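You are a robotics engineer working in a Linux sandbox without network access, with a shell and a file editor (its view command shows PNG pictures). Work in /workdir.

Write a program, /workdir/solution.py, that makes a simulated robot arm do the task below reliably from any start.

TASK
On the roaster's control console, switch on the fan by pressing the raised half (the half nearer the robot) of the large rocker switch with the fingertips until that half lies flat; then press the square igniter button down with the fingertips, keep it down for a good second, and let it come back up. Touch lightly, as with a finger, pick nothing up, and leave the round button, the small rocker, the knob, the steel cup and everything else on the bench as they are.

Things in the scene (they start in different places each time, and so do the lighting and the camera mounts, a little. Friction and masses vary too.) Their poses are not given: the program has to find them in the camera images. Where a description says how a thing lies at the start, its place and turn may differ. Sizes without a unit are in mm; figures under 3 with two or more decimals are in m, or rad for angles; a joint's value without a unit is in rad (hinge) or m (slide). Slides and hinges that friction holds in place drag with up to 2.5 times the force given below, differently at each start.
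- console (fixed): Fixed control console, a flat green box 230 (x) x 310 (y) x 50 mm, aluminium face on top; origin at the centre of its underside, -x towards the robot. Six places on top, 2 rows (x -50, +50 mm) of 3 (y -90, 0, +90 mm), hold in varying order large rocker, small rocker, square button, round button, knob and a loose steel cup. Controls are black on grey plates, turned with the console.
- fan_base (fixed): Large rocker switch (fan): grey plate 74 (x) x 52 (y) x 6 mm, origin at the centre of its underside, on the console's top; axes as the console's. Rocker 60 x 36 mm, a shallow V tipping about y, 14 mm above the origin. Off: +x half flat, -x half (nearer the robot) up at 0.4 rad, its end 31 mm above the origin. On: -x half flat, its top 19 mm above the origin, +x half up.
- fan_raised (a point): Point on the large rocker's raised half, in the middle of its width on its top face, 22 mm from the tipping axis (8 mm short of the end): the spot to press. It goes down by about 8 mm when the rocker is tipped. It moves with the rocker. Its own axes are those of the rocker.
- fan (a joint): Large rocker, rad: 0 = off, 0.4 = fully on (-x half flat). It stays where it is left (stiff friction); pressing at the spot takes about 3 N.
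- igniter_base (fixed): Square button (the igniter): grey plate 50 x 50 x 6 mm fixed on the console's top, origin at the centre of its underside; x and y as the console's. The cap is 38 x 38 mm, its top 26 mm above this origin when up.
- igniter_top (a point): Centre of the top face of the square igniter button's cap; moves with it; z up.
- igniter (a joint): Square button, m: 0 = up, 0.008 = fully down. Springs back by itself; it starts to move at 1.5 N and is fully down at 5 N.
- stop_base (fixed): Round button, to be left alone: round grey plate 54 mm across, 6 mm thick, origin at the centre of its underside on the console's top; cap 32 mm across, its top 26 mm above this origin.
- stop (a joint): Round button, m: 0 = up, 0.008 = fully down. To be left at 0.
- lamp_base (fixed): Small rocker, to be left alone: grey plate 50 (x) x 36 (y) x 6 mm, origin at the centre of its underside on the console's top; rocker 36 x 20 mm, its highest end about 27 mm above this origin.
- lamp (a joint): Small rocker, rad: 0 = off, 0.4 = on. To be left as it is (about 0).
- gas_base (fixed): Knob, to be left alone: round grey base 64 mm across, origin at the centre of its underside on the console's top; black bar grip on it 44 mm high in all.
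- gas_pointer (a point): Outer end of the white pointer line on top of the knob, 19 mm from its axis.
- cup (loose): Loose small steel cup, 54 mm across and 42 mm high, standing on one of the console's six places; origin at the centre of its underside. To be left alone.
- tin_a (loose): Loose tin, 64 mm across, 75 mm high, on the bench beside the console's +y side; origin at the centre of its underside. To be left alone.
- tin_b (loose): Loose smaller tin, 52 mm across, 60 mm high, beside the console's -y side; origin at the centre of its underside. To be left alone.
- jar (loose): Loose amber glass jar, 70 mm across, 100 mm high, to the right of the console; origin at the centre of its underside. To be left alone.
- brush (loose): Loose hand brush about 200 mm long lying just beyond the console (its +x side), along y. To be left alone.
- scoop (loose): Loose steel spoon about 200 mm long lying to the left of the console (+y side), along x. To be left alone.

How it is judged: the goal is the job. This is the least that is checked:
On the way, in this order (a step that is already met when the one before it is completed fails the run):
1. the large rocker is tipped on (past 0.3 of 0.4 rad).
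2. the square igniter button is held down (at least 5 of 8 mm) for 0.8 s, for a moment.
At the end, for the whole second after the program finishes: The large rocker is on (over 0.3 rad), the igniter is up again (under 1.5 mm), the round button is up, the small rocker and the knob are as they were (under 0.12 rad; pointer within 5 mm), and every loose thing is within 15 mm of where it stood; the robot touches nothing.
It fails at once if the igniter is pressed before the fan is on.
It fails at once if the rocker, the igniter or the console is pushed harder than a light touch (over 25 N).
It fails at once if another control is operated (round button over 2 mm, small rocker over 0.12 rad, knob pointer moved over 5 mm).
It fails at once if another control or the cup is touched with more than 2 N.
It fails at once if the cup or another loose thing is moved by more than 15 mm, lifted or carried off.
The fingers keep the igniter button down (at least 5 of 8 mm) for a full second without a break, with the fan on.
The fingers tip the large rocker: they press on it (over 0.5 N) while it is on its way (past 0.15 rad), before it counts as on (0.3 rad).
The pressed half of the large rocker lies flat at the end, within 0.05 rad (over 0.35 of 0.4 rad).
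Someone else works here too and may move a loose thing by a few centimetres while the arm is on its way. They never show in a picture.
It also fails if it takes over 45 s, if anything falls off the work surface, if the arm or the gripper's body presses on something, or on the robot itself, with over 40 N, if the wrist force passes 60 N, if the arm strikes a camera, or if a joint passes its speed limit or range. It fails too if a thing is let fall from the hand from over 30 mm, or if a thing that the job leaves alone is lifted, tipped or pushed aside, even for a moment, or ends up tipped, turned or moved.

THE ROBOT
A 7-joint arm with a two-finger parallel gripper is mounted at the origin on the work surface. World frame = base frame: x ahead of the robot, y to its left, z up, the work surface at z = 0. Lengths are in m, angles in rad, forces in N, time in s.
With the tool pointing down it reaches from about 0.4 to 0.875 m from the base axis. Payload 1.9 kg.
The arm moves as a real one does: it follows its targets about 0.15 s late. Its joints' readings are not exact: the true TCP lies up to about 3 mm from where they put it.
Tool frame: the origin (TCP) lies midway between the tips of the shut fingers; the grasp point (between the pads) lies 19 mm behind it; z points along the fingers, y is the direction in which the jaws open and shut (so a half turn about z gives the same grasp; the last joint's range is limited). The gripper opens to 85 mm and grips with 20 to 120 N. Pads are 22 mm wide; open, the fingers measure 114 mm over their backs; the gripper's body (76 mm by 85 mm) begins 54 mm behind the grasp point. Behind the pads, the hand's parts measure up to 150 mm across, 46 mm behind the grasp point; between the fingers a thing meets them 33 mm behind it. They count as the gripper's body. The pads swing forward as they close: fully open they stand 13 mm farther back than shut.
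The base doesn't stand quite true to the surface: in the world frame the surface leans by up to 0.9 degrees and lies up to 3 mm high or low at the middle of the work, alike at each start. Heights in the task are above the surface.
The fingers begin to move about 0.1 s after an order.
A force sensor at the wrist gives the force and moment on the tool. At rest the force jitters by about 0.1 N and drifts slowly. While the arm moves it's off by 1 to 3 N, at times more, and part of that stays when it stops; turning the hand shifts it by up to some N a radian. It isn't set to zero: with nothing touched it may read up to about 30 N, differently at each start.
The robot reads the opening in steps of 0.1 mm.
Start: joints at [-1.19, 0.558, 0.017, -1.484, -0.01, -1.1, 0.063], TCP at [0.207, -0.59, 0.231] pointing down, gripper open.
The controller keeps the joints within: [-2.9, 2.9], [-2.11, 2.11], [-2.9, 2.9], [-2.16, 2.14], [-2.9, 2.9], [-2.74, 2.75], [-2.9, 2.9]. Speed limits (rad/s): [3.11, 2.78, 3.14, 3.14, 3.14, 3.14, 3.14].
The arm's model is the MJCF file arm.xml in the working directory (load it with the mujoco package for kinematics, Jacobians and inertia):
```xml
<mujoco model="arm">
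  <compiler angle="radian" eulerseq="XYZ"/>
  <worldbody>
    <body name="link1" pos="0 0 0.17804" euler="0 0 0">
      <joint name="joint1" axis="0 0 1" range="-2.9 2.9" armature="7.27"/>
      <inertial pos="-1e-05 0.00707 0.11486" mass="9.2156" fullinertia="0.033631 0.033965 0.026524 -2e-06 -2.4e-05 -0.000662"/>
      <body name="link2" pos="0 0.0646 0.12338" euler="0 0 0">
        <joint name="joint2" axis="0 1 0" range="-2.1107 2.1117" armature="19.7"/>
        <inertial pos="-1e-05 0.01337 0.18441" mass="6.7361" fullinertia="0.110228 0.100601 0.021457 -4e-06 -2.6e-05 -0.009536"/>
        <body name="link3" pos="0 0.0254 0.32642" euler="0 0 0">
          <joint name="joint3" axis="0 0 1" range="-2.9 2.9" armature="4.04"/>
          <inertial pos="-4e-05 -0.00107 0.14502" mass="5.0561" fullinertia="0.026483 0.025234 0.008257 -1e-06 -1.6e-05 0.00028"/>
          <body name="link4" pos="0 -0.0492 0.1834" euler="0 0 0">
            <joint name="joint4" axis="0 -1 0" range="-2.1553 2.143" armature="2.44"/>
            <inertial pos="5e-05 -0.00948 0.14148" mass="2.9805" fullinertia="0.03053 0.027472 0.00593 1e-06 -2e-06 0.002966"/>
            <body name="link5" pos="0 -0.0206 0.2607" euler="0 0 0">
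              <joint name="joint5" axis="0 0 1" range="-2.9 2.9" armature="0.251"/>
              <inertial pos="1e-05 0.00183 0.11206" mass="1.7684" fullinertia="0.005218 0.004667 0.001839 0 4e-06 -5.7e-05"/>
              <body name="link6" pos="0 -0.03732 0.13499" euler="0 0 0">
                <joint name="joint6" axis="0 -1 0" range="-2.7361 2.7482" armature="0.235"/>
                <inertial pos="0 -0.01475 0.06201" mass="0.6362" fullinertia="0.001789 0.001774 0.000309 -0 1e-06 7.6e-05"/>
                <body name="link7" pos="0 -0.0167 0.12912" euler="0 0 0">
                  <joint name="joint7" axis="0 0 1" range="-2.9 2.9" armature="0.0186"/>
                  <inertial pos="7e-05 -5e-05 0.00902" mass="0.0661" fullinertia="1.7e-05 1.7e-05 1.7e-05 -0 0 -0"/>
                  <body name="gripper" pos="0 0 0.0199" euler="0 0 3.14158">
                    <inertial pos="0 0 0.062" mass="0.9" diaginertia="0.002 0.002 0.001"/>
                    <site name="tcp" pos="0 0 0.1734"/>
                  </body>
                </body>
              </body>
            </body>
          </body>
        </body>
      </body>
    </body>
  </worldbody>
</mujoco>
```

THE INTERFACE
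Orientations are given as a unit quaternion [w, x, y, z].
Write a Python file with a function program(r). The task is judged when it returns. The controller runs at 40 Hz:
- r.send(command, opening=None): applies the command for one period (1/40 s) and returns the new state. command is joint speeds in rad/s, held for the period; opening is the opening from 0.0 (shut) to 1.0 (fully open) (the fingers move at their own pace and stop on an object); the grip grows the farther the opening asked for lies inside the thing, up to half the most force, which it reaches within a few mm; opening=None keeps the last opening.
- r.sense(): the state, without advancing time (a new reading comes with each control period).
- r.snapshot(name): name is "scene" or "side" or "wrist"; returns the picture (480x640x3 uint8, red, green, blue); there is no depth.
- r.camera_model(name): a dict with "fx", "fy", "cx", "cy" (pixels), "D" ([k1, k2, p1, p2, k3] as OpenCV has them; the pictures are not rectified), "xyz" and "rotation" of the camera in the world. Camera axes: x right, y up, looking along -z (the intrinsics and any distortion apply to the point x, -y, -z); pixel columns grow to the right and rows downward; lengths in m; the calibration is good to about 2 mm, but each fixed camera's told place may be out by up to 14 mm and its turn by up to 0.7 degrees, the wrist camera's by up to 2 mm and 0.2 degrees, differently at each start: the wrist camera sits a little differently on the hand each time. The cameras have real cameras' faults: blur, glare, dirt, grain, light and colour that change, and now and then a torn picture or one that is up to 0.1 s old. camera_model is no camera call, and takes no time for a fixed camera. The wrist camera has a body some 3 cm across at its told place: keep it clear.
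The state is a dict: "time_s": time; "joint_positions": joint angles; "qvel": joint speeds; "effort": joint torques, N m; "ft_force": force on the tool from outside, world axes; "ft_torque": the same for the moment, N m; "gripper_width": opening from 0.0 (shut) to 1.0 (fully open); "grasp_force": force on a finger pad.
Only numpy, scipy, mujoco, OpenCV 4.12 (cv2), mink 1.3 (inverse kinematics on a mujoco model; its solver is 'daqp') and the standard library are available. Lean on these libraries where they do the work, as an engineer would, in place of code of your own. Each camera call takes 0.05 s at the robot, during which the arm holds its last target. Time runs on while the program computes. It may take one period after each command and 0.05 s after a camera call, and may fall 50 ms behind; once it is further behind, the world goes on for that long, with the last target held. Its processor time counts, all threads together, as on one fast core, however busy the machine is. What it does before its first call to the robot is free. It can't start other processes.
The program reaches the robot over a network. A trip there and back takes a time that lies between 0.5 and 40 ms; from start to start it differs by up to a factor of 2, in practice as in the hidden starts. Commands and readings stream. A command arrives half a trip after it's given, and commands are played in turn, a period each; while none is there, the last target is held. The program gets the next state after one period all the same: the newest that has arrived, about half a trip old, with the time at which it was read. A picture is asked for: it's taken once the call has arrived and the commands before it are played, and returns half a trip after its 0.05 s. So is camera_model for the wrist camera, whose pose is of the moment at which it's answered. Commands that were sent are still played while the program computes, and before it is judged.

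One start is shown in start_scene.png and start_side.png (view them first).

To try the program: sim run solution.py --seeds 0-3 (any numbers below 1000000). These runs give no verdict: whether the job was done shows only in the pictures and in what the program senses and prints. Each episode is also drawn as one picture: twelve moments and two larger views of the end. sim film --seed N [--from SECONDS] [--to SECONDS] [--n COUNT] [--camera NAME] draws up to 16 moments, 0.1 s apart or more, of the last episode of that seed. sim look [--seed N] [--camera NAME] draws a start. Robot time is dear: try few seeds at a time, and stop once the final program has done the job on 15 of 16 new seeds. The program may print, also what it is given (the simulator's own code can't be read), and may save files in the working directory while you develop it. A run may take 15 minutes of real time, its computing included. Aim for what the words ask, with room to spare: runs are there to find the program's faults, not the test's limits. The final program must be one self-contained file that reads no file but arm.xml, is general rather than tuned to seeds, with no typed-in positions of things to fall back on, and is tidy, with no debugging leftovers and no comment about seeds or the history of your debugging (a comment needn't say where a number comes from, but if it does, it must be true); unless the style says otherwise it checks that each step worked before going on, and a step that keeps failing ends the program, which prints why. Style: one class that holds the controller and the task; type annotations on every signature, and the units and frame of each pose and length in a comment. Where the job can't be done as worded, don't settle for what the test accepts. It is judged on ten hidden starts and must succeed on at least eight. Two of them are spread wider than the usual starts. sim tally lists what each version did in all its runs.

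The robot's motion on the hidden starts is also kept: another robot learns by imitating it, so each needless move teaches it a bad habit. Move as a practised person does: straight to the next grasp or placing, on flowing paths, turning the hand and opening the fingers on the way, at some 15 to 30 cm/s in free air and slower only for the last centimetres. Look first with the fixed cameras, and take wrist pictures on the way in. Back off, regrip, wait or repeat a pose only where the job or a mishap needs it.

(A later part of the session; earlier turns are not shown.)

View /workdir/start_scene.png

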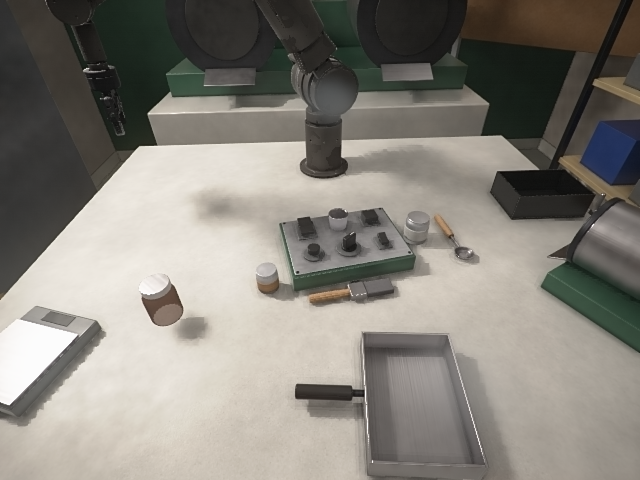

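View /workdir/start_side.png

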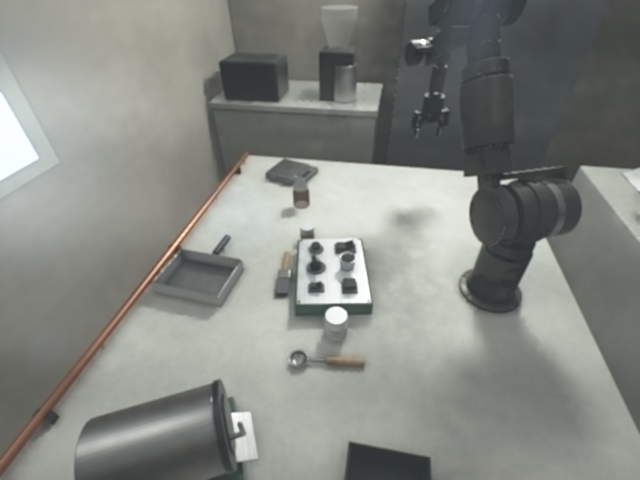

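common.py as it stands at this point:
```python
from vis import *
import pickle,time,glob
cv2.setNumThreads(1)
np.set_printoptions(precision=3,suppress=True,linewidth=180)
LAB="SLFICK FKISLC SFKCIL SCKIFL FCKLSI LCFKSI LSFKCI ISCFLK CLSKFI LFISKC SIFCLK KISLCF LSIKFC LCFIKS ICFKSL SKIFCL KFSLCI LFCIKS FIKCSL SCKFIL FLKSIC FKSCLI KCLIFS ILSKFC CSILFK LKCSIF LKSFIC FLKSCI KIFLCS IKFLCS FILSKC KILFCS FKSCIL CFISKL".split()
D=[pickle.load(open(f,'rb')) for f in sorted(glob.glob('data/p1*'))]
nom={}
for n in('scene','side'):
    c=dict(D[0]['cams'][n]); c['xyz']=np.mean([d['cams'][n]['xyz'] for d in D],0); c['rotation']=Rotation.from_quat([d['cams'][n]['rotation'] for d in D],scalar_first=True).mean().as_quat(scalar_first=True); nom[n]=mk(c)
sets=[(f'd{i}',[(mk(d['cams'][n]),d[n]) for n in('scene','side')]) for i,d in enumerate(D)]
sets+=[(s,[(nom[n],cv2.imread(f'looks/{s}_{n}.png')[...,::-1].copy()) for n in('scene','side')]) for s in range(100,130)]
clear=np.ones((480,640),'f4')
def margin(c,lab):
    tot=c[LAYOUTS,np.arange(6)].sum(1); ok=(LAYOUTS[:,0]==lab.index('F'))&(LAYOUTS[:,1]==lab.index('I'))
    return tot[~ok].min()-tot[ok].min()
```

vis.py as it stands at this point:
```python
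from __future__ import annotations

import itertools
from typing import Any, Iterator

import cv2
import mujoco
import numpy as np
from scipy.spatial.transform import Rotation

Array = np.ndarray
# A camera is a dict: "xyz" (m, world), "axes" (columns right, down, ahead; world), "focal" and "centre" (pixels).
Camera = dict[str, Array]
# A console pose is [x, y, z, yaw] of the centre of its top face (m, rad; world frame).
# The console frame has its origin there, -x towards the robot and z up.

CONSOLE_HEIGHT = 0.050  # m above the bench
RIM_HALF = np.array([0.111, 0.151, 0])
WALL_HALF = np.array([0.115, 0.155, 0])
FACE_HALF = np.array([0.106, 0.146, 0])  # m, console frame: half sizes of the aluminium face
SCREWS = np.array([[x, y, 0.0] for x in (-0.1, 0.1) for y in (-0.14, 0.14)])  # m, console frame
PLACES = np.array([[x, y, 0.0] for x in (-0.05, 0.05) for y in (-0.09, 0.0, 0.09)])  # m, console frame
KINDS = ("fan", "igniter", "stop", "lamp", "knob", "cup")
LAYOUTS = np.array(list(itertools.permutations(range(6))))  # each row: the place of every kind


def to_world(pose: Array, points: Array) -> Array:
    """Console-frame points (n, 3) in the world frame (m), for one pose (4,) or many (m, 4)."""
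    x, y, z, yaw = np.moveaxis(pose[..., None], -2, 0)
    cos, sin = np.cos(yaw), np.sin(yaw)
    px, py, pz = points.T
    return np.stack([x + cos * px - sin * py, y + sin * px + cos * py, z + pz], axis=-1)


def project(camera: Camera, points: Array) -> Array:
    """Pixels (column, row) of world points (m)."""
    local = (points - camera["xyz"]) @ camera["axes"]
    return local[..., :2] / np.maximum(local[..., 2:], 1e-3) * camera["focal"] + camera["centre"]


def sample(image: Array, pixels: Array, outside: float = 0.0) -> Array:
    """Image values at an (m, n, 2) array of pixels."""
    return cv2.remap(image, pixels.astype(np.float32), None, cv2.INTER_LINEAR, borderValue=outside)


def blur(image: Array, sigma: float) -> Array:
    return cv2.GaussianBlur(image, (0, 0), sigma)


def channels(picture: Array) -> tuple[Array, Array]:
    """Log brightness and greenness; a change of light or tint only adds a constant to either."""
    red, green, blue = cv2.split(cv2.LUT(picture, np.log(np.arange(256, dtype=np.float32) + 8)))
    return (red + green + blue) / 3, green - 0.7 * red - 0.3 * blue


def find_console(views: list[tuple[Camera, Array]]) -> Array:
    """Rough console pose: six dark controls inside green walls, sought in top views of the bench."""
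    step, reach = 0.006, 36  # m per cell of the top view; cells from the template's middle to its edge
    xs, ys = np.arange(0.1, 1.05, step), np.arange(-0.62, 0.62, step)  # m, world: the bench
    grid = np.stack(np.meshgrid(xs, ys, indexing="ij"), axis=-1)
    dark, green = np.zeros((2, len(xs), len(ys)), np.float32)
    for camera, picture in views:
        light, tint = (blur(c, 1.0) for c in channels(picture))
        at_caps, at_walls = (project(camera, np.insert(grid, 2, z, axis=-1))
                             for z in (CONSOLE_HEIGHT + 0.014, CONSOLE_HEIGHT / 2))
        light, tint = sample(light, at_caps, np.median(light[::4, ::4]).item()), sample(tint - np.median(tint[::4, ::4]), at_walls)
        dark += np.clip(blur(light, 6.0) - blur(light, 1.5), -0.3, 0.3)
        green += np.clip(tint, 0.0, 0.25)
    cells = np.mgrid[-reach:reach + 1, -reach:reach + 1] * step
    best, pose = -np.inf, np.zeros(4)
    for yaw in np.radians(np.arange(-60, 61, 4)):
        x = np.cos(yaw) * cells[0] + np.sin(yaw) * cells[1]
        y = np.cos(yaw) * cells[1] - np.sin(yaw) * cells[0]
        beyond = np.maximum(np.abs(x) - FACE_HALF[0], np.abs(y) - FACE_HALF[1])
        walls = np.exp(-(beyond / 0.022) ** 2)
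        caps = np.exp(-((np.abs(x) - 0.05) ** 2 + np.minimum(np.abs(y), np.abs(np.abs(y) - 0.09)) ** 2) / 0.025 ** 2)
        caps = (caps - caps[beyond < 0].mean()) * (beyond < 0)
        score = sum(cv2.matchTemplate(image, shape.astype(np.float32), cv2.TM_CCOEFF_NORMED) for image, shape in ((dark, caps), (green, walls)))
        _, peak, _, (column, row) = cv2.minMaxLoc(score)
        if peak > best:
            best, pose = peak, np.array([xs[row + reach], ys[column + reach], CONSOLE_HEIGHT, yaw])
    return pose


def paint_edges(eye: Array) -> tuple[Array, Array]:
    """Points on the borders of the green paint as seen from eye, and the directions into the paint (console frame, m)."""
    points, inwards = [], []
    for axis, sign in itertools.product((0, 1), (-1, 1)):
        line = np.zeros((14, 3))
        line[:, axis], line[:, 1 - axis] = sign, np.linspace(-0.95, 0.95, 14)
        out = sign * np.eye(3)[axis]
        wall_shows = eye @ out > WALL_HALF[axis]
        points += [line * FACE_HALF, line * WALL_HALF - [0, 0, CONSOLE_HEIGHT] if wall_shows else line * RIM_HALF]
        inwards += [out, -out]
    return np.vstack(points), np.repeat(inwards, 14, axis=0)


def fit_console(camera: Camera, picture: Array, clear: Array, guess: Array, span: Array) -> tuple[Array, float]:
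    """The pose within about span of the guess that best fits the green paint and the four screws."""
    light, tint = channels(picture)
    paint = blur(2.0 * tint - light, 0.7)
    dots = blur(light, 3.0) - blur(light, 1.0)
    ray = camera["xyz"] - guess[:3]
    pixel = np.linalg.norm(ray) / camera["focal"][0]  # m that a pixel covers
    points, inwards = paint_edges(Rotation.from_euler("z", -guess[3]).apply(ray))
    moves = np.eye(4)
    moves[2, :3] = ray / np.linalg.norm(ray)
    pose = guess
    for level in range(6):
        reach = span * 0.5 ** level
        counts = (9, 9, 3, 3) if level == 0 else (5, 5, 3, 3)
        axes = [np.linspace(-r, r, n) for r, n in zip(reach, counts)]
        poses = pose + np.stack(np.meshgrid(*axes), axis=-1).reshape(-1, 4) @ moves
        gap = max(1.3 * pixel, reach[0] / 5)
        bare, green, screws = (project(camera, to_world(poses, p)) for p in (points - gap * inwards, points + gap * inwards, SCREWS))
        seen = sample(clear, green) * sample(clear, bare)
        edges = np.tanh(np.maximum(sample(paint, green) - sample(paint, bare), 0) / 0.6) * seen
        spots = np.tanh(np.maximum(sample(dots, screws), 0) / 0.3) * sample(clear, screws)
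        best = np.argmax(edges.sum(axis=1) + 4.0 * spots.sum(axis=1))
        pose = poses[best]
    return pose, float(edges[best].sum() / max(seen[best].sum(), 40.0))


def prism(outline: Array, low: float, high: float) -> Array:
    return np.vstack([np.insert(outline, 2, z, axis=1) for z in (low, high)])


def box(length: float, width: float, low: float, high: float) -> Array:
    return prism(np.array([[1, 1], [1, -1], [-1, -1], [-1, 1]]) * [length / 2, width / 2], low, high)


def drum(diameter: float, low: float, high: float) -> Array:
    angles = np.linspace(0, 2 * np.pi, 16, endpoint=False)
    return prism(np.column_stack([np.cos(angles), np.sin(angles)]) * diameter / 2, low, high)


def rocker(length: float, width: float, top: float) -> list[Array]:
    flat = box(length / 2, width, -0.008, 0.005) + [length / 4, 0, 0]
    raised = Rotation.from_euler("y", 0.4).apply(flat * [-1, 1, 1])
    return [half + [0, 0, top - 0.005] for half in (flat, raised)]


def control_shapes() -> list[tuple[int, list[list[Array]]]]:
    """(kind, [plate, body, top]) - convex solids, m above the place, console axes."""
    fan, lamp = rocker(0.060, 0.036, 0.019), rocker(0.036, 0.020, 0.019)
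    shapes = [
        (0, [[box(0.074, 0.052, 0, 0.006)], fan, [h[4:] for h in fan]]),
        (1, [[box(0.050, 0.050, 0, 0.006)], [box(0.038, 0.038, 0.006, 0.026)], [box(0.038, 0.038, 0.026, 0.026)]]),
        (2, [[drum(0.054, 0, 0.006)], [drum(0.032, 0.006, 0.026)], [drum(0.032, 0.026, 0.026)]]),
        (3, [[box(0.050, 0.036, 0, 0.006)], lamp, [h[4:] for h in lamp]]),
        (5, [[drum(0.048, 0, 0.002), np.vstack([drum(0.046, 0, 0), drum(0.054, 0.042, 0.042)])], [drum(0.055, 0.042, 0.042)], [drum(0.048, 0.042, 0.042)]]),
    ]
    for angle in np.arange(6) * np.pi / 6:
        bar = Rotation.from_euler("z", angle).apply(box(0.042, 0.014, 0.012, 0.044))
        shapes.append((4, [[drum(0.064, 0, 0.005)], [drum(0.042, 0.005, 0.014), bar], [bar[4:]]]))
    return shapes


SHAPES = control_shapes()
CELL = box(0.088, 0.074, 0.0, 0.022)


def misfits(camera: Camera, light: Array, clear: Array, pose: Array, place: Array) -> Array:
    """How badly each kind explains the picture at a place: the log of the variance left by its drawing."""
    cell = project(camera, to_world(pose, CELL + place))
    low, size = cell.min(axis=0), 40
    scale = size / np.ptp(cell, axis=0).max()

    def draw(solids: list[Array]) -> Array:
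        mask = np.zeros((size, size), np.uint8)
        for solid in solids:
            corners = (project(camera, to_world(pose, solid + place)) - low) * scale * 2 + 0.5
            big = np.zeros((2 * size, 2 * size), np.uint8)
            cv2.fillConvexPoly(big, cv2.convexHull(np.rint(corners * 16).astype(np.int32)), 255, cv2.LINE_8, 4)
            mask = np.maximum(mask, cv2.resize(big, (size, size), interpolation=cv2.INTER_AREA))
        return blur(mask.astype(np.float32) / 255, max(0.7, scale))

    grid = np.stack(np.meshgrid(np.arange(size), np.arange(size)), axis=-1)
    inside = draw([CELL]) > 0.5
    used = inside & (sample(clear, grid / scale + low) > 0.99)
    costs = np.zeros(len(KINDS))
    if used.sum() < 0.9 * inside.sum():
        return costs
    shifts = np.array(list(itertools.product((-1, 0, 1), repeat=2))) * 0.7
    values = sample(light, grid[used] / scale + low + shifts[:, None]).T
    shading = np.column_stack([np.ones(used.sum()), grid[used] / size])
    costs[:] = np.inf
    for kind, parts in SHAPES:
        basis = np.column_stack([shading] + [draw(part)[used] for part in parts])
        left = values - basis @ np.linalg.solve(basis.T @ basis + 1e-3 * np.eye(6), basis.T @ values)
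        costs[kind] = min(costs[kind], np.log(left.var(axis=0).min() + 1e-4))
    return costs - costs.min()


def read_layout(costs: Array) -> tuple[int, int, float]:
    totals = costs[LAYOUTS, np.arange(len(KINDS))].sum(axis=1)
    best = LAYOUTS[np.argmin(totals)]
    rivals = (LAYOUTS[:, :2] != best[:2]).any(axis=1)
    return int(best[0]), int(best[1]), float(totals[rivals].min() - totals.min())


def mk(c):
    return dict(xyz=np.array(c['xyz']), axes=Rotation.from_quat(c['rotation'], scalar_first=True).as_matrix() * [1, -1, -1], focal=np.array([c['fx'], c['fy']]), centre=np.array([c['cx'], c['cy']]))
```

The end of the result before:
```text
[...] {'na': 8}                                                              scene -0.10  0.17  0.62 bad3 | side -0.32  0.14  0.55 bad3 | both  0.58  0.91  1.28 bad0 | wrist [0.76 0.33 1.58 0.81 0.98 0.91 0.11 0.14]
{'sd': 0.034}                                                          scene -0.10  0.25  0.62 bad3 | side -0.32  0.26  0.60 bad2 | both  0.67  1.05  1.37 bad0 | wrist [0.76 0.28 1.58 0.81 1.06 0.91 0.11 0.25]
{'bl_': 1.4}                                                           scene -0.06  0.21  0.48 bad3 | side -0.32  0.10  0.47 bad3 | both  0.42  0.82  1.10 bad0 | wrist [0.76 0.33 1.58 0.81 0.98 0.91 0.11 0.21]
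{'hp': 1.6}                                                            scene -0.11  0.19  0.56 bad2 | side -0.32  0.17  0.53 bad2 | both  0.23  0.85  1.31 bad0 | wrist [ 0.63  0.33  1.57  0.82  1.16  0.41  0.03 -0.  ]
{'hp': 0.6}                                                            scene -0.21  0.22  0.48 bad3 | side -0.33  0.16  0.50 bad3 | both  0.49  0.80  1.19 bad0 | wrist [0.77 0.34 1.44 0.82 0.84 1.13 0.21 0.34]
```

```bash
cd /workdir; cat > t4.py <<'E'
from common import *
m=mujoco.MjModel.from_xml_path('arm.xml'); d=mujoco.MjData(m)
def fk(q):
    d.qpos[:]=q; mujoco.mj_kinematics(m,d); return d.site_xpos[0].copy()
for o in D[:2]:
    for k,(q,s) in enumerate(o['log']):
        if k%6==0 or 108<k<116: print(k,round(s['time_s'],3),fk(q)*1000,(fk(s['joint_positions'])-fk(q))*1000,s['ft_force']-o['s0']['ft_force'],round(s['gripper_width'],3),round(s['grasp_force'],1))
    print(o['pics'][0][1]['time_s'])
E
python t4.py
```

```text
0 0.133 [ 207.122 -589.327  230.403] [-0.007 -0.088  0.61 ] [-0.28  -0.014 -0.167] 1.0 0.0
6 0.283 [ 207.959 -587.978  230.402] [-0.806 -1.458  0.946] [-0.331  0.012 -0.165] 0.897 0.0
12 0.433 [ 212.002 -581.461  230.395] [-4.74  -7.957  2.208] [-0.442 -0.627  0.064] 0.649 0.0
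18 0.583 [ 220.894 -567.127  230.381] [-10.254 -14.886   1.629] [-0.687  0.294  0.072] 0.377 0.0
24 0.733 [ 235.337 -543.842  230.357] [-14.563 -22.017   1.078] [-0.597  0.029 -0.544] 0.099 0.0
30 0.883 [ 255.248 -511.746  230.326] [-18.138 -29.773   1.17 ] [ 0.132  0.654 -0.312] 0.0 0.0
36 1.033 [ 279.908 -472.002  230.289] [-22.6   -37.312   1.396] [-0.922  0.536 -1.637] 0.0 0.0
42 1.183 [ 308.118 -426.552  230.249] [-25.911 -43.005   1.628] [-0.044 -1.044 -0.96 ] 0.0 0.0
48 1.333 [ 338.348 -377.87   230.207] [-27.764 -46.36    1.899] [-0.278 -0.713  0.665] 0.0 0.0
54 1.483 [ 368.883 -328.717  230.165] [-28.083 -47.021   2.128] [ 0.622 -0.18  -1.354] 0.0 0.0
60 1.633 [ 397.98  -281.899  230.124] [-26.896 -44.976   2.231] [-1.206 -0.886  0.4  ] 0.0 0.0
66 1.783 [ 424.019 -240.014  230.085] [-24.297 -40.311   2.229] [-0.089  0.246 -0.653] 0.0 0.0
72 1.933 [ 445.662 -205.211  230.052] [-20.385 -33.563   2.128] [-0.115 -1.353 -0.403] 0.0 0.0
78 2.083 [ 462.005 -178.934  230.027] [-15.361 -25.329   2.258] [-1.444  0.702  0.364] 0.0 0.0
84 2.233 [ 472.733 -161.687  230.011] [-11.672 -16.27    2.343] [0.104 0.006 0.43 ] 0.0 0.0
90 2.383 [ 478.269 -152.785  230.003] [-8.263 -8.169  0.441] [-1.057  0.735  0.523] 0.0 0.0
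96 2.533 [ 479.93  -150.113  230.   ] [-2.865 -2.94   0.165] [-0.769  0.032  0.151] 0.0 0.0
102 2.683 [ 480. -150.  230.] [-0.669 -0.669  0.376] [-0.938  0.085 -0.673] 0.0 0.0
108 2.833 [ 480. -150.  230.] [-0.124 -0.54   0.68 ] [-0.896 -0.062 -0.313] 0.0 0.0
109 2.858 [ 480. -150.  230.] [-0.094 -0.544  0.711] [-0.783 -0.184 -0.366] 0.0 0.0
110 2.883 [ 480. -150.  230.] [-0.031 -0.529  0.714] [-0.926 -0.243 -0.322] 0.0 0.0
111 2.908 [ 480. -150.  230.] [ 0.016 -0.536  0.746] [-0.947 -0.149 -0.55 ] 0.0 0.0
112 2.992 [ 480.    -149.987  229.995] [ 0.095 -0.435  0.743] [-0.796 -0.105 -0.385] 0.0 0.0
113 3.017 [ 480.    -149.898  229.959] [ 0.167 -0.518  0.788] [-0.837 -0.264 -0.465] 0.0 0.0
114 3.042 [ 480.    -149.667  229.867] [ 0.16  -0.723  0.861] [-0.799 -0.26  -0.405] 0.0 0.0
115 3.067 [ 480.    -149.237  229.695] [ 0.205 -1.105  1.038] [-0.842 -0.233 -0.31 ] 0.0 0.0
120 3.192 [ 479.995 -142.685  227.075] [ 0.53  -6.784  3.666] [-1.072 -0.435 -0.634] 0.0 0.0
126 3.342 [ 479.978 -123.001  219.203] [  4.361 -19.249  10.636] [-0.527 -1.374 -0.206] 0.0 0.0
132 3.492 [479.961 -92.397 206.964] [  2.599 -28.432  13.093] [-1.039 -0.817  0.173] 0.0 0.0
138 3.642 [479.96  -57.602 193.047] [  2.046 -32.102  14.844] [-0.369 -0.782  0.382] 0.0 0.0
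144 3.792 [479.976 -26.997 180.803] [  2.07 -28.48  13.59] [-0.255  1.35  -0.365] 0.0 0.0
150 3.942 [479.993  -7.314 172.927] [  1.768 -18.265   9.493] [-0.835  1.308  0.252] 0.0 0.0
156 4.092 [480.     -0.333 170.133] [ 0.989 -6.613  4.172] [-1.107  0.503  0.008] 0.0 0.0
162 4.242 [480.  -0. 170.] [ 0.609 -0.783  1.235] [-0.631  0.243 -0.444] 0.0 0.0
168 4.392 [480.  -0. 170.] [ 0.603 -0.509  0.932] [-1.031 -0.137 -0.146] 0.0 0.0
2.9583
0 0.133 [ 207.138 -589.337  230.403] [-0.008 -0.069  0.617] [ 0.017 -0.106 -0.232] 1.0 0.0
6 0.283 [ 207.976 -587.988  230.401] [-0.836 -1.446  0.93 ] [-0.088 -0.291 -0.263] 0.897 0.0
12 0.433 [ 212.019 -581.472  230.395] [-4.76  -7.917  2.166] [-0.251 -1.119 -0.008] 0.649 0.0
18 0.583 [ 220.91  -567.137  230.38 ] [-10.298 -14.862   1.623] [ 0.33  -0.258  0.138] 0.377 0.0
24 0.733 [ 235.352 -543.852  230.357] [-14.564 -22.004   1.07 ] [-0.181 -1.119 -0.158] 0.099 0.0
30 0.883 [ 255.262 -511.755  230.325] [-18.131 -29.753   1.179] [ 1.058 -0.917  0.911] 0.0 0.0
36 1.033 [ 279.92  -472.01   230.289] [-22.606 -37.303   1.384] [ 0.024 -0.43   0.643] 0.0 0.0
42 1.183 [ 308.129 -426.559  230.248] [-25.897 -42.999   1.635] [-1.52  -1.351 -0.72 ] 0.0 0.0
48 1.333 [ 338.356 -377.876  230.207] [-27.771 -46.346   1.904] [ 0.334 -1.209 -1.988] 0.0 0.0
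54 1.483 [ 368.89  -328.722  230.165] [-28.118 -47.012   2.093] [ 1.249  0.01  -1.967] 0.0 0.0
60 1.633 [ 397.985 -281.902  230.123] [-26.938 -44.935   2.214] [ 0.742  0.055 -0.892] 0.0 0.0
66 1.783 [ 424.022 -240.016  230.085] [-24.286 -40.33    2.227] [ 0.355  0.953 -0.934] 0.0 0.0
72 1.933 [ 445.664 -205.212  230.052] [-20.398 -33.552   2.118] [-1.795  0.765 -0.287] 0.0 0.0
78 2.083 [ 462.006 -178.934  230.027] [-15.397 -25.34    2.25 ] [ 0.789  1.072 -0.179] 0.0 0.0
84 2.233 [ 472.733 -161.687  230.011] [-11.685 -16.277   2.347] [-0.049  1.749 -0.214] 0.0 0.0
90 2.383 [ 478.269 -152.785  230.003] [-8.267 -8.167  0.435] [-0.75   0.751 -0.048] 0.0 0.0
96 2.533 [ 479.93  -150.113  230.   ] [-2.881 -2.928  0.18 ] [ 0.134  1.114 -0.086] 0.0 0.0
102 2.683 [ 480. -150.  230.] [-0.688 -0.731  0.39 ] [-0.215  0.656  0.088] 0.0 0.0
108 2.833 [ 480. -150.  230.] [-0.148 -0.558  0.678] [-0.003  0.703  0.162] 0.0 0.0
109 2.858 [ 480. -150.  230.] [-0.096 -0.563  0.708] [0.003 0.634 0.073] 0.0 0.0
110 2.883 [ 480. -150.  230.] [-0.068 -0.529  0.713] [-0.026  0.729  0.13 ] 0.0 0.0
111 2.908 [ 480. -150.  230.] [-0.04  -0.528  0.725] [-0.016  0.691  0.015] 0.0 0.0
112 2.992 [ 480.    -149.987  229.995] [ 0.087 -0.437  0.761] [0.236 0.529 0.137] 0.0 0.0
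113 3.017 [ 480.    -149.898  229.959] [ 0.125 -0.512  0.79 ] [ 0.101  0.556 -0.087] 0.0 0.0
114 3.042 [ 480.    -149.667  229.867] [ 0.135 -0.743  0.863] [0.147 0.563 0.138] 0.0 0.0
115 3.067 [ 480.    -149.237  229.695] [ 0.157 -1.128  1.027] [0.109 0.566 0.069] 0.0 0.0
120 3.192 [ 479.995 -142.685  227.075] [ 0.509 -6.794  3.665] [-0.092  0.182  0.183] 0.0 0.0
126 3.342 [ 479.978 -123.001  219.203] [  4.358 -19.207  10.631] [ 1.55  -0.409  1.339] 0.0 0.0
132 3.492 [479.961 -92.397 206.964] [  2.575 -28.456  13.071] [-0.763  0.364  0.325] 0.0 0.0
138 3.642 [479.96  -57.602 193.047] [  2.    -32.135  14.862] [-0.435 -0.764  1.042] 0.0 0.0
144 3.792 [479.976 -26.997 180.803] [  2.067 -28.483  13.591] [-0.729  1.186  0.322] 0.0 0.0
150 3.942 [479.993  -7.314 172.927] [  1.731 -18.279   9.501] [0.951 1.995 0.107] 0.0 0.0
156 4.092 [480.     -0.333 170.133] [ 0.975 -6.611  4.144] [ 0.436  0.869 -0.442] 0.0 0.0
162 4.242 [480.  -0. 170.] [ 0.571 -0.815  1.231] [-0.236  1.087  0.072] 0.0 0.0
168 4.392 [480.  -0. 170.] [ 0.618 -0.502  0.946] [0.026 0.816 0.284] 0.0 0.0
2.9583
```

```bash
cd /workdir; cat > solution.py <<'E'
"""Switch on the roaster's fan, then hold the igniter down, both with the tips of the shut fingers.

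The fixed cameras find the console and tell its controls apart, wrist pictures on the way in sharpen
that, and the wrist force sensor ends and checks each press.

Frames: "world" is the robot's base frame. "console" has its origin at the centre of the console's top,
-x towards the robot and z up. Lengths are in m, angles in rad, forces in N and times in s.
"""
from __future__ import annotations

import itertools
from collections import deque
from typing import Any, Iterator

import cv2
import mink
import mujoco
import numpy as np
from scipy.interpolate import BPoly
from scipy.spatial.transform import Rotation

Array = np.ndarray
# A camera: "xyz" (m, world), "axes" (columns right, down, ahead; world), "focal" and "centre" (pixels).
Camera = dict[str, Array]
# A console pose: [x, y, z, yaw] of the console frame (m and rad, world).
Pose = np.ndarray

# The console (m, console frame).
CONSOLE_HEIGHT = 0.050  # of its top above the bench
WALL_HALF = np.array([0.115, 0.155, 0.0])  # half sizes of the green box
RIM_HALF = np.array([0.111, 0.151, 0.0])  # half sizes of its top, inside the bevel
FACE_HALF = np.array([0.106, 0.146, 0.0])  # half sizes of the aluminium face
SCREWS = np.array([[x, y, 0.0] for x in (-0.10, 0.10) for y in (-0.14, 0.14)])
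PLACES = np.array([[x, y, 0.0] for x in (-0.05, 0.05) for y in (-0.09, 0.0, 0.09)])
FAN, IGNITER, STOP, LAMP, KNOB, CUP = KINDS = range(6)
LAYOUTS = np.array(list(itertools.permutations(KINDS)))  # a row gives the place of each kind

# The two presses (m, from the control's place, console axes).
SPOT = {FAN: np.array([-0.022, 0.0, 0.019]), IGNITER: np.array([0.0, 0.0, 0.018])}  # fingertips, fully pressed
STROKE = {FAN: 0.012, IGNITER: 0.008}  # from the first touch down to the spot

# Motion.
PERIOD = 0.025  # s
CRUISE_SPEED, HOP_SPEED, TOUCH_SPEED = 0.28, 0.18, 0.025  # m/s
ACCELERATION, BRAKING = 0.6, 0.35  # m/s^2
CRUISE_HEIGHT, HOP_HEIGHT = 0.15, 0.075  # m, fingertips above the console's top
STANDOFF = 0.008  # m above a control, where its press begins

# Vision.
ROUGH_SIGMA = np.array([0.010, 0.010, 0.004, 0.03])  # m and rad, world: a pose from the fixed cameras
WRIST_SIGMA = np.array([0.0015, 0.0015, 0.002, 0.01])  # m and rad, world: a pose from a wrist picture at rest
MIN_FIT = 0.2  # share of the paint's border that must show in a picture
MIN_LEAD = 0.3  # by which the best layout must beat any that has the fan or the igniter elsewhere


def to_world(pose: Pose, points: Array) -> Array:
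    """Console-frame points (n, 3) in the world frame (m), for one pose (4,) or for many (m, 4)."""
    x, y, z, yaw = np.moveaxis(pose[..., None], -2, 0)
    cos, sin = np.cos(yaw), np.sin(yaw)
    px, py, pz = points.T
    return np.stack([x + cos * px - sin * py, y + sin * px + cos * py, z + pz], axis=-1)


def make_camera(model: dict[str, Any]) -> Camera:
    """A camera from the robot's camera model; these cameras report no distortion."""
    axes = Rotation.from_quat(model["rotation"], scalar_first=True).as_matrix() * [1, -1, -1]
    return {"xyz": np.asarray(model["xyz"]), "axes": axes,
            "focal": np.array([model["fx"], model["fy"]]), "centre": np.array([model["cx"], model["cy"]])}


def project(camera: Camera, points: Array) -> Array:
    """Pixels (column, row) of points (m, world)."""
    local = (points - camera["xyz"]) @ camera["axes"]
    return local[..., :2] / np.maximum(local[..., 2:], 1e-3) * camera["focal"] + camera["centre"]


def sample(image: Array, pixels: Array, outside: float = 0.0) -> Array:
    """Image values at an (m, n, 2) array of pixels."""
    return cv2.remap(image, pixels.astype(np.float32), None, cv2.INTER_LINEAR, borderValue=outside)


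def blur(image: Array, sigma: float) -> Array:
    """The image blurred by sigma pixels."""
    return cv2.GaussianBlur(image, (0, 0), sigma)


def channels(picture: Array) -> tuple[Array, Array]:
    """Log brightness and greenness: a change of light or of tint only adds a constant to either."""
    red, green, blue = cv2.split(cv2.LUT(picture, np.log(np.arange(256, dtype=np.float32) + 8)))
    return (red + green + blue) / 3, green - 0.7 * red - 0.3 * blue


def find_console(views: list[tuple[Camera, Array, Array]]) -> Pose:
    """Rough pose: six dark controls inside green walls, sought in a top view of the whole bench."""
    step, reach = 0.006, 32  # m per cell of the top view; cells from the template's middle to its edge
    xs, ys = np.arange(0.1, 1.05, step), np.arange(-0.62, 0.62, step)  # m, world
    grid = np.stack(np.meshgrid(xs, ys, indexing="ij"), axis=-1)
    dark, green = np.zeros((2, len(xs), len(ys)), np.float32)
    for camera, light, tint in views:
        at_caps = project(camera, np.insert(grid, 2, CONSOLE_HEIGHT + 0.014, axis=-1))
        at_walls = project(camera, np.insert(grid, 2, CONSOLE_HEIGHT / 2, axis=-1))
        top = sample(blur(light, 1.0), at_caps, float(np.median(light[::4, ::4])))
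        dark += np.clip(blur(top, 6.0) - blur(top, 1.5), -0.3, 0.3)
        green += np.clip(sample(blur(tint, 1.0) - np.median(tint[::4, ::4]), at_walls), 0.0, 0.25)
    cells = np.mgrid[-reach:reach + 1, -reach:reach + 1] * step
    best, pose = -np.inf, np.zeros(4)
    for yaw in np.radians(np.arange(-64, 65, 4)):
        x = np.abs(np.cos(yaw) * cells[0] + np.sin(yaw) * cells[1])  # m, console, folded into one quadrant
        y = np.abs(np.cos(yaw) * cells[1] - np.sin(yaw) * cells[0])
        beyond = np.maximum(x - FACE_HALF[0], y - FACE_HALF[1])
        walls = np.exp(-(beyond / 0.022) ** 2)
        caps = sum(np.exp(-((x - px) ** 2 + (y - py) ** 2) / 0.025 ** 2) for px, py, _ in PLACES[4:])
        caps = (caps - caps[beyond < 0].mean()) * (beyond < 0)
        score = sum(cv2.matchTemplate(image, template.astype(np.float32), cv2.TM_CCOEFF_NORMED)
                    for image, template in ((dark, caps), (green, walls)))
        _, peak, _, (column, row) = cv2.minMaxLoc(score)
        if peak > best:
            best, pose = peak, np.array([xs[row + reach], ys[column + reach], CONSOLE_HEIGHT, yaw])
    return pose


def paint_border(eye: Array) -> tuple[Array, Array]:
    """Points on the border of the green paint as seen from eye, and directions into it (m, console)."""
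    points, inwards, count = [], [], 12
    for axis, sign in itertools.product((0, 1), (-1, 1)):
        line = np.zeros((count, 3))
        line[:, axis], line[:, 1 - axis] = sign, np.linspace(-0.95, 0.95, count)
        out = sign * np.eye(3)[axis]
        wall_shows = eye @ out > WALL_HALF[axis]
        points += [line * FACE_HALF, line * WALL_HALF - [0, 0, CONSOLE_HEIGHT] if wall_shows else line * RIM_HALF]
        inwards += [out, -out]
    return np.vstack(points), np.repeat(inwards, count, axis=0)


def fit_console(camera: Camera, light: Array, tint: Array, clear: Array, guess: Pose,
                depth: float) -> tuple[Pose, float]:
    """The pose near the guess that best fits the paint's border and the screws, and how well (0 to 1).

    clear is 1 where the picture can be used; depth (m) is how far to search along the line of sight.
    """
    paint = blur(2.0 * tint - light, 0.7)
    dots = blur(light, 3.0) - blur(light, 1.0)
    ray = camera["xyz"] - guess[:3]  # m, world
    pixel = np.linalg.norm(ray) / camera["focal"][0]  # m that a pixel covers
    points, inwards = paint_border(Rotation.from_euler("z", -guess[3]).apply(ray))
    moves = np.eye(4)
    moves[2, :3] = ray / np.linalg.norm(ray)
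    pose = guess
    for level in range(6):
        reach = np.array([0.024, 0.024, depth, 0.06]) / 2 ** level  # m and rad
        counts = (9, 9, 3, 3) if level == 0 else (5, 5, 3, 3)
        steps = np.meshgrid(*(np.linspace(-r, r, n) for r, n in zip(reach, counts)))
        poses = pose + np.stack(steps, axis=-1).reshape(-1, 4) @ moves
        gap = max(1.3 * pixel, reach[0] / 5) * inwards
        bare, green, screws = (project(camera, to_world(poses, p)) for p in (points - gap, points + gap, SCREWS))
        seen = sample(clear, green) * sample(clear, bare)
        edges = np.tanh(np.maximum(sample(paint, green) - sample(paint, bare), 0) / 0.6) * seen
        spots = np.tanh(np.maximum(sample(dots, screws), 0) / 0.3) * sample(clear, screws)
        best = np.argmax(edges.sum(axis=1) + 3.5 * spots.sum(axis=1))
        pose = poses[best]
    across_x = inwards[:, 0] != 0
    shares = [edges[best, side].sum() / max(seen[best, side].sum(), 12.0) for side in (across_x, ~across_x)]
    return pose, float(min(shares))


def box(length: float, width: float, low: float, high: float) -> Array:
    """Corners of an upright box between two heights (m, about its own axis)."""
    return np.array(list(itertools.product((-length / 2, length / 2), (-width / 2, width / 2), (low, high))))


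def drum(diameter: float, low: float, high: float) -> Array:
    """Points on the two rims of an upright cylinder (m, about its own axis)."""
    angles = np.linspace(0, 2 * np.pi, 16, endpoint=False)
    return np.array([[np.cos(a) * diameter / 2, np.sin(a) * diameter / 2, z] for a in angles for z in (low, high)])


def rocker(length: float, width: float) -> list[Array]:
    """The two halves of a rocker that is off (m, from its place, console axes)."""
    flat = box(length / 2, width, -0.008, 0.005) + [length / 4, 0, 0]
    raised = Rotation.from_euler("y", 0.4).apply(flat * [-1, 1, 1])
    return [half + [0, 0, 0.014] for half in (flat, raised)]


# (kind, lighter solids, darker solids), convex and in m from the place, console axes.
SHAPES = [
    (FAN, [box(0.074, 0.052, 0, 0.006)], rocker(0.060, 0.036)),
    (IGNITER, [box(0.050, 0.050, 0, 0.006)], [box(0.038, 0.038, 0.006, 0.026)]),
    (STOP, [drum(0.054, 0, 0.006)], [drum(0.032, 0.006, 0.026)]),
    (LAMP, [box(0.050, 0.036, 0, 0.006)], rocker(0.036, 0.020)),
    (CUP, [np.vstack([drum(0.046, 0, 0), drum(0.054, 0.042, 0.042)])], [drum(0.050, 0.042, 0.042)]),
    *((KNOB, [drum(0.064, 0, 0.005)],
       [drum(0.035, 0.005, 0.014), Rotation.from_euler("z", turn).apply(box(0.040, 0.012, 0.012, 0.048))])
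      for turn in np.arange(6) * np.pi / 6),
]
CELL = box(0.084, 0.072, 0, 0.022)  # the space round a place that is compared with the shapes


def misfits(camera: Camera, light: Array, clear: Array, pose: Pose, place: Array) -> Array:
    """For each kind, the log share of the edges at a place (m, console) that its shape leaves unexplained.

    A place that is partly hidden says nothing: all kinds get 0.
    """
    size = 40  # cells along the side of the patch that is compared
    corners = project(camera, to_world(pose, CELL + place))
    scale = (size - 4) / np.ptp(corners, axis=0).max()
    origin = corners.min(axis=0) - 2 / scale
    grid = np.stack(np.meshgrid(np.arange(size), np.arange(size)), axis=-1)

    def draw(solids: list[Array]) -> Array:
        mask = np.zeros((3 * size, 3 * size), np.uint8)
        for solid in solids:
            points = (project(camera, to_world(pose, solid + place)) - origin) * scale * 3 + 1
            cv2.fillConvexPoly(mask, cv2.convexHull(np.rint(points * 16).astype(np.int32)), 255, shift=4)
        return blur(cv2.resize(mask, (size, size), interpolation=cv2.INTER_AREA) / np.float32(255), max(0.7, scale))

    def edges(patch: Array) -> Array:
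        smooth = blur(patch, 1.0)
        return np.concatenate([cv2.Sobel(smooth, -1, 1, 0)[used], cv2.Sobel(smooth, -1, 0, 1)[used]])

    inside = draw([CELL]) > 0.5
    used = inside & (sample(clear, grid / scale + origin) > 0.99)
    if used.sum() < 0.9 * inside.sum():
        return np.zeros(len(KINDS))
    shifts = itertools.product((-0.8, 0.0, 0.8), repeat=2)
    seen = np.column_stack([edges(sample(light, (grid + shift) / scale + origin)) for shift in shifts])
    shading = np.repeat(np.eye(2), used.sum(), axis=0)
    costs = np.full(len(KINDS), np.inf)
    for kind, lighter, darker in SHAPES:
        basis = np.column_stack([shading, edges(draw(lighter)), edges(draw(darker))])
        left = seen - basis @ np.linalg.lstsq(basis, seen, rcond=None)[0]
        costs[kind] = min(costs[kind], np.log(np.min((left.var(axis=0) + 1e-6) / (seen.var(axis=0) + 1e-6))))
    return costs


def route(start: Array, goal: Array, height: float) -> Array:
    """Points along a curve (m, world) that crosses at about a height (m, world) and ends straight down."""
    over = np.append(goal[:2], height)
    lead = [np.append(start[:2], height)] * 2 if start[2] < height else np.linspace(start, over, 4)[1:3]
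    return BPoly(np.array([start, *lead, over, over, goal])[:, None], [0, 1])(np.linspace(0, 1, 200))


class ConsoleOperator:
    """The arm's controller and the task. A step that keeps failing raises RuntimeError."""

    def __init__(self) -> None:
        model = mujoco.MjModel.from_xml_path("arm.xml")
        self.commanded = mink.Configuration(model)  # the joint targets
        self.measured = mink.Configuration(model)  # the joint readings
        self.hand_task = mink.FrameTask("tcp", "site", position_cost=1.0, orientation_cost=0.3)
        self.limits = [mink.ConfigurationLimit(model),
                       mink.VelocityLimit(model, {model.joint(i).name: 1.5 for i in range(model.njnt)})]
        self.pose: Pose = np.zeros(4)
        self.covariance = np.diag(ROUGH_SIGMA ** 2)  # of the pose
        self.costs = np.zeros((len(PLACES), len(KINDS)))  # misfits summed over all pictures
        self.forces: deque[Array] = deque(maxlen=8)  # N, world: the latest wrist readings

    # Arm

    def connect(self, robot: Any) -> None:
        """Take over the arm where it stands and learn where the wrist camera sits on the hand."""
        self.robot = robot
        self.read(robot.sense())
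        self.commanded.update(self.measured.q)
        hand = self.hand()
        turn = hand.rotation().as_matrix()
        self.target = hand.translation()  # m, world: where the fingertips are told to be
        self.yaw = float(np.arctan2(turn[1, 0], turn[0, 0]))  # rad, world: told heading of the tool's x axis
        wrist = make_camera(robot.camera_model("wrist"))
        tip = project(wrist, self.target)
        rows, columns = np.mgrid[:480, :640]
        self.beside_hand = (rows < tip[1] - 14 + 0.35 * np.abs(columns - tip[0])).astype(np.float32)
        self.wrist = wrist | {"xyz": turn.T @ (wrist["xyz"] - self.target), "axes": turn.T @ wrist["axes"]}  # m, tool

    def read(self, state: dict[str, Any]) -> None:
        """Take in a state of the robot."""
        self.state = state
        self.measured.update(np.asarray(state["joint_positions"]))
        self.forces.append(np.asarray(state["ft_force"]))

    def hand(self) -> mink.SE3:
        """The measured tool frame (m, world)."""
        return self.measured.get_transform_frame_to_world("tcp", "site")

    def height(self) -> float:
        """The measured height of the fingertips (m, world)."""
        return float(self.hand().translation()[2])

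    def move(self, target: Array, yaw: float) -> None:
        """One period towards a fingertip position (m, world) and heading (rad, world), fingers down and shut."""
        self.target, self.yaw = target, yaw
        down = mink.SO3.from_z_radians(yaw) @ mink.SO3.from_x_radians(np.pi)
        self.hand_task.set_target(mink.SE3.from_rotation_and_translation(down, target))
        speeds = mink.solve_ik(self.commanded, [self.hand_task], PERIOD, "daqp", damping=1e-5, limits=self.limits)
        self.commanded.integrate_inplace(speeds, PERIOD)
        self.read(self.robot.send(speeds, 0.0))

    def climb(self, speed: float) -> None:
        """One period straight up, or down if the speed (m/s, world z) is negative."""
        self.move(self.target + [0.0, 0.0, speed * PERIOD], self.yaw)

    # Eyes

    def layout(self) -> tuple[Array, float]:
        """The likeliest place of each kind, and its lead over layouts with the fan or the igniter elsewhere."""
        totals = self.costs[LAYOUTS, KINDS].sum(axis=1)
        best = LAYOUTS[np.argmin(totals)]
        rivals = (LAYOUTS[:, [FAN, IGNITER]] != best[[FAN, IGNITER]]).any(axis=1)
        return best, float(totals[rivals].min() - totals.min())

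    def spot(self, kind: int) -> Array:
        """Where the fingertips are when the control is fully pressed (m, world)."""
        return to_world(self.pose, PLACES[self.layout()[0][[kind]]] + SPOT[kind])[0]

    def survey(self) -> None:
        """Find the console and tell its controls apart with the two fixed cameras."""
        clear = np.ones_like(self.beside_hand)
        poses = []
        for _ in range(3):
            views = [(make_camera(self.robot.camera_model(name)), *channels(self.robot.snapshot(name)))
                     for name in ("scene", "side")]
            guess = find_console(views)
            for camera, light, tint in views:
                pose, fit = fit_console(camera, light, tint, clear, guess, 0.016)
                if fit > MIN_FIT / 2:
                    self.costs += [misfits(camera, light, clear, pose, place) for place in PLACES]
                    poses.append(pose)
            if poses and self.layout()[1] > MIN_LEAD:
                break
        if not poses:
            raise RuntimeError("the fixed cameras do not show the console")
        self.pose = np.mean(poses, axis=0)
        self.pose[2] = CONSOLE_HEIGHT

    def wrist_camera(self) -> Camera:
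        """The wrist camera where the joint readings put it."""
        hand = self.hand()
        return self.wrist | {"xyz": hand.apply(self.wrist["xyz"]),
                             "axes": hand.rotation().as_matrix() @ self.wrist["axes"]}

    def all_places_show(self) -> bool:
        """Whether a wrist picture taken now would show all six places."""
        corners = to_world(self.pose, (PLACES[:, None] + CELL).reshape(-1, 3))
        return bool(sample(self.beside_hand, project(self.wrist_camera(), corners)[None]).min() > 0.99)

    def glance(self) -> bool:
        """Sharpen the pose and the layout with a wrist picture; true if it agrees with what was known."""
        before = self.state
        light, tint = channels(self.robot.snapshot("wrist"))
        self.read(self.robot.sense())
        camera = self.wrist_camera()
        pose, fit = fit_console(camera, light, tint, self.beside_hand, self.pose, 0.008)
        if fit < MIN_FIT:
            return False
        # The picture's age is unknown, so it says little along the way the hand is moving.
        jacobian = self.measured.get_frame_jacobian("tcp", "site")[:3]
        slip = np.append(self.hand().rotation().apply(jacobian @ self.state["qvel"]) * 0.05, 0.0)  # m, world
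        spread = self.covariance + np.diag(WRIST_SIGMA ** 2) + np.outer(slip, slip)
        miss = pose - self.pose
        if miss @ np.linalg.solve(spread, miss) > 20.0:
            self.pose, self.covariance = pose, np.diag(ROUGH_SIGMA ** 2)
            return False
        gain = self.covariance @ np.linalg.inv(spread)
        self.pose, self.covariance = self.pose + gain @ miss, self.covariance - gain @ self.covariance
        self.costs += [misfits(camera, light, self.beside_hand, pose, place) for place in PLACES]
        return True

    # Task

    def glide(self, kind: int, height: float, top_speed: float) -> Iterator[float]:
        """Flow to just above a control, crossing at a height (m, console), and follow its latest estimate.

        Yields the length of path left (m) after each period.
        """
        lift = np.array([0.0, 0.0, STROKE[kind] + STANDOFF])
        start, start_yaw = self.target, self.yaw
        goal = aim = self.spot(kind) + lift  # m, world; the goal eases towards the aim
        done = speed = 0.0  # share of the path; m/s
        while done < 1.0:
            latest = self.spot(kind) + lift
            if np.linalg.norm(latest - aim) > 0.04:  # another place: set out afresh, clear of the other controls
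                start, start_yaw, goal, done, speed = self.target, self.yaw, latest, 0.0, 0.0
            aim = latest
            goal = goal + np.clip(0.2 * (aim - goal), -0.002, 0.002)
            path = route(start, goal, self.pose[2] + height)
            along = np.append(0.0, np.cumsum(np.linalg.norm(np.diff(path, axis=0), axis=1)))
            left = (1.0 - done) * along[-1]
            arrival = np.sqrt(TOUCH_SPEED ** 2 + 2 * BRAKING * max(left - 0.004, 0.0))
            speed = min(top_speed, speed + ACCELERATION * PERIOD, arrival)
            done = min(done + speed * PERIOD / along[-1], 1.0)
            turned = np.sin(np.pi / 2 * min(done / 0.7, 1.0)) ** 2
            yaw = start_yaw + turned * (self.pose[3] - start_yaw)
            self.move(np.array([np.interp(done * along[-1], along, axis) for axis in path.T]),
                      self.yaw + np.clip(yaw - self.yaw, -1.2 * PERIOD, 1.2 * PERIOD))
            yield left

    def reach_fan(self) -> None:
        """Go to the large rocker, with one wrist picture coming in over the console and one going down."""
        overview, checked = False, None
        for left in self.glide(FAN, CRUISE_HEIGHT, CRUISE_SPEED):
            if not overview and (left < 0.14 or left < 0.26 and self.all_places_show()):
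                self.glance()
                overview = True
            elif left < 0.035 and checked != (place := self.layout()[0][FAN]):
                if not any(self.glance() and self.layout()[1] > MIN_LEAD for _ in range(6)):
                    raise RuntimeError("the wrist pictures do not confirm where the rocker and the igniter are")
                checked = place

    def press(self, kind: int, force: float) -> None:
        for _ in range(8):
            self.climb(-0.01)
        tare = np.mean(self.forces, axis=0)
        bottom = self.spot(kind)[2]
        n = 0
        while n < 50 and self.target[2] > bottom - 0.008:
            push = self.forces[-1][2] - tare[2]
            self.climb(-np.clip(0.002 * (force - push), -0.01, 0.01))
            n += push > force - 1.5
        for _ in range(24):
            self.climb(0.025)

    def run(self, robot: Any) -> None:
        self.connect(robot)
        self.survey()
        self.reach_fan()
        self.press(FAN, 10.0)
        for _ in self.glide(IGNITER, HOP_HEIGHT, HOP_SPEED):
            pass
        self.press(IGNITER, 8.0)


def program(r: Any) -> None:
    try:
        ConsoleOperator().run(r)
    except RuntimeError as reason:
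        print(f"Stopped: {reason}.")
E
cat > mkdev.py <<'E'
s=open('solution.py').read()
s+='''

import pickle, os, time
_program = program
class Rec:
    def __init__(s, r): s.r=r; s.log=[]; s.pics=[]; s.cams={}; s.op=None; s.ev=[]
    def sense(s): return s.r.sense()
    def camera_model(s,n): c=s.r.camera_model(n); s.cams[n]=c; return c
    def snapshot(s,n):
        b=s.r.sense(); p=s.r.snapshot(n); s.pics.append((n,p,b,s.r.sense(),s.op.pose.copy())); return p
    def send(s,c,o=None):
        st=s.r.send(c,o); s.log.append((s.op.target.copy(),np.array(c),st,s.op.pose.copy())); return st
def program(r):
    np.set_printoptions(precision=4,suppress=True)
    rec=Rec(r); init=ConsoleOperator.__init__
    def i2(self,*a): rec.op=self; init(self,*a)
    ConsoleOperator.__init__=i2
    g=globals(); f=g['fit_console']
    def f2(*a):
        o=f(*a); print('  fit',o[0],round(o[1],2)); return o
    g['fit_console']=f2
    for name in ('survey','glance','press','let_go'):
        def wrap(name):
            h=getattr(ConsoleOperator,name,None)
            if h is None: return
            def w(self,*a):
                o=h(self,*a); print(name,a,o,round(r.sense()['time_s'],2),self.pose,self.layout()); rec.ev.append((name,len(rec.log))); return o
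            setattr(ConsoleOperator,name,w)
        wrap(name)
    try: _program(rec)
    finally:
        fn=f'data/r_{len(os.listdir("data")):03d}.pkl'; print(fn)
        pickle.dump(dict(log=rec.log,pics=rec.pics,cams=rec.cams,ev=rec.ev,wrist=rec.op.wrist,clear=rec.op.beside_hand,spots=[rec.op.spot(k) for k in(0,1)],layout=rec.op.layout()),open(fn,'wb'))
'''
open('dev.py','w').write(s)
E
python mkdev.py; sim run dev.py --seeds 2
```

```text
seed 2: ran (17.79 s, 0.28 s of it while the program computed)
  peaks (forces smoothed over 0.04 s; joint_speed as a share of its limit): {'wrist_N': 55.86, 'joint_speed': 0.19}
  printed:
      fit [ 0.5301 -0.056   0.0421 -0.1471] 0.46
      fit [ 0.5539 -0.0567  0.0347 -0.1603] 0.29
    survey () None 0.26 [ 0.542  -0.0563  0.05   -0.1537] (array([0, 2, 3, 4, 1, 5]), 0.9806545924180252)
      fit [ 0.5357 -0.0541  0.0519 -0.1443] 0.38
    glance () True 2.24 [ 0.5365 -0.0529  0.0514 -0.1453] (array([0, 2, 3, 4, 1, 5]), 2.2781821889796205)
      fit [ 0.5305 -0.0637  0.0406 -0.1471] 0.65
    glance () True 2.84 [ 0.5303 -0.0647  0.0519 -0.1461] (array([0, 2, 3, 4, 1, 5]), 3.493519125531101)
    press (0, 10.0) None 9.79 [ 0.5303 -0.0647  0.0519 -0.1461] (array([0, 2, 3, 4, 1, 5]), 3.493519125531101)
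    press (1, 8.0) None 16.49 [ 0.5303 -0.0647  0.0519 -0.1461] (array([0, 2, 3, 4, 1, 5]), 3.493519125531101)
    data/r_004.pkl
seed 2 drawn, picture: /workdir/pics/film_6_2.png
1 run
```

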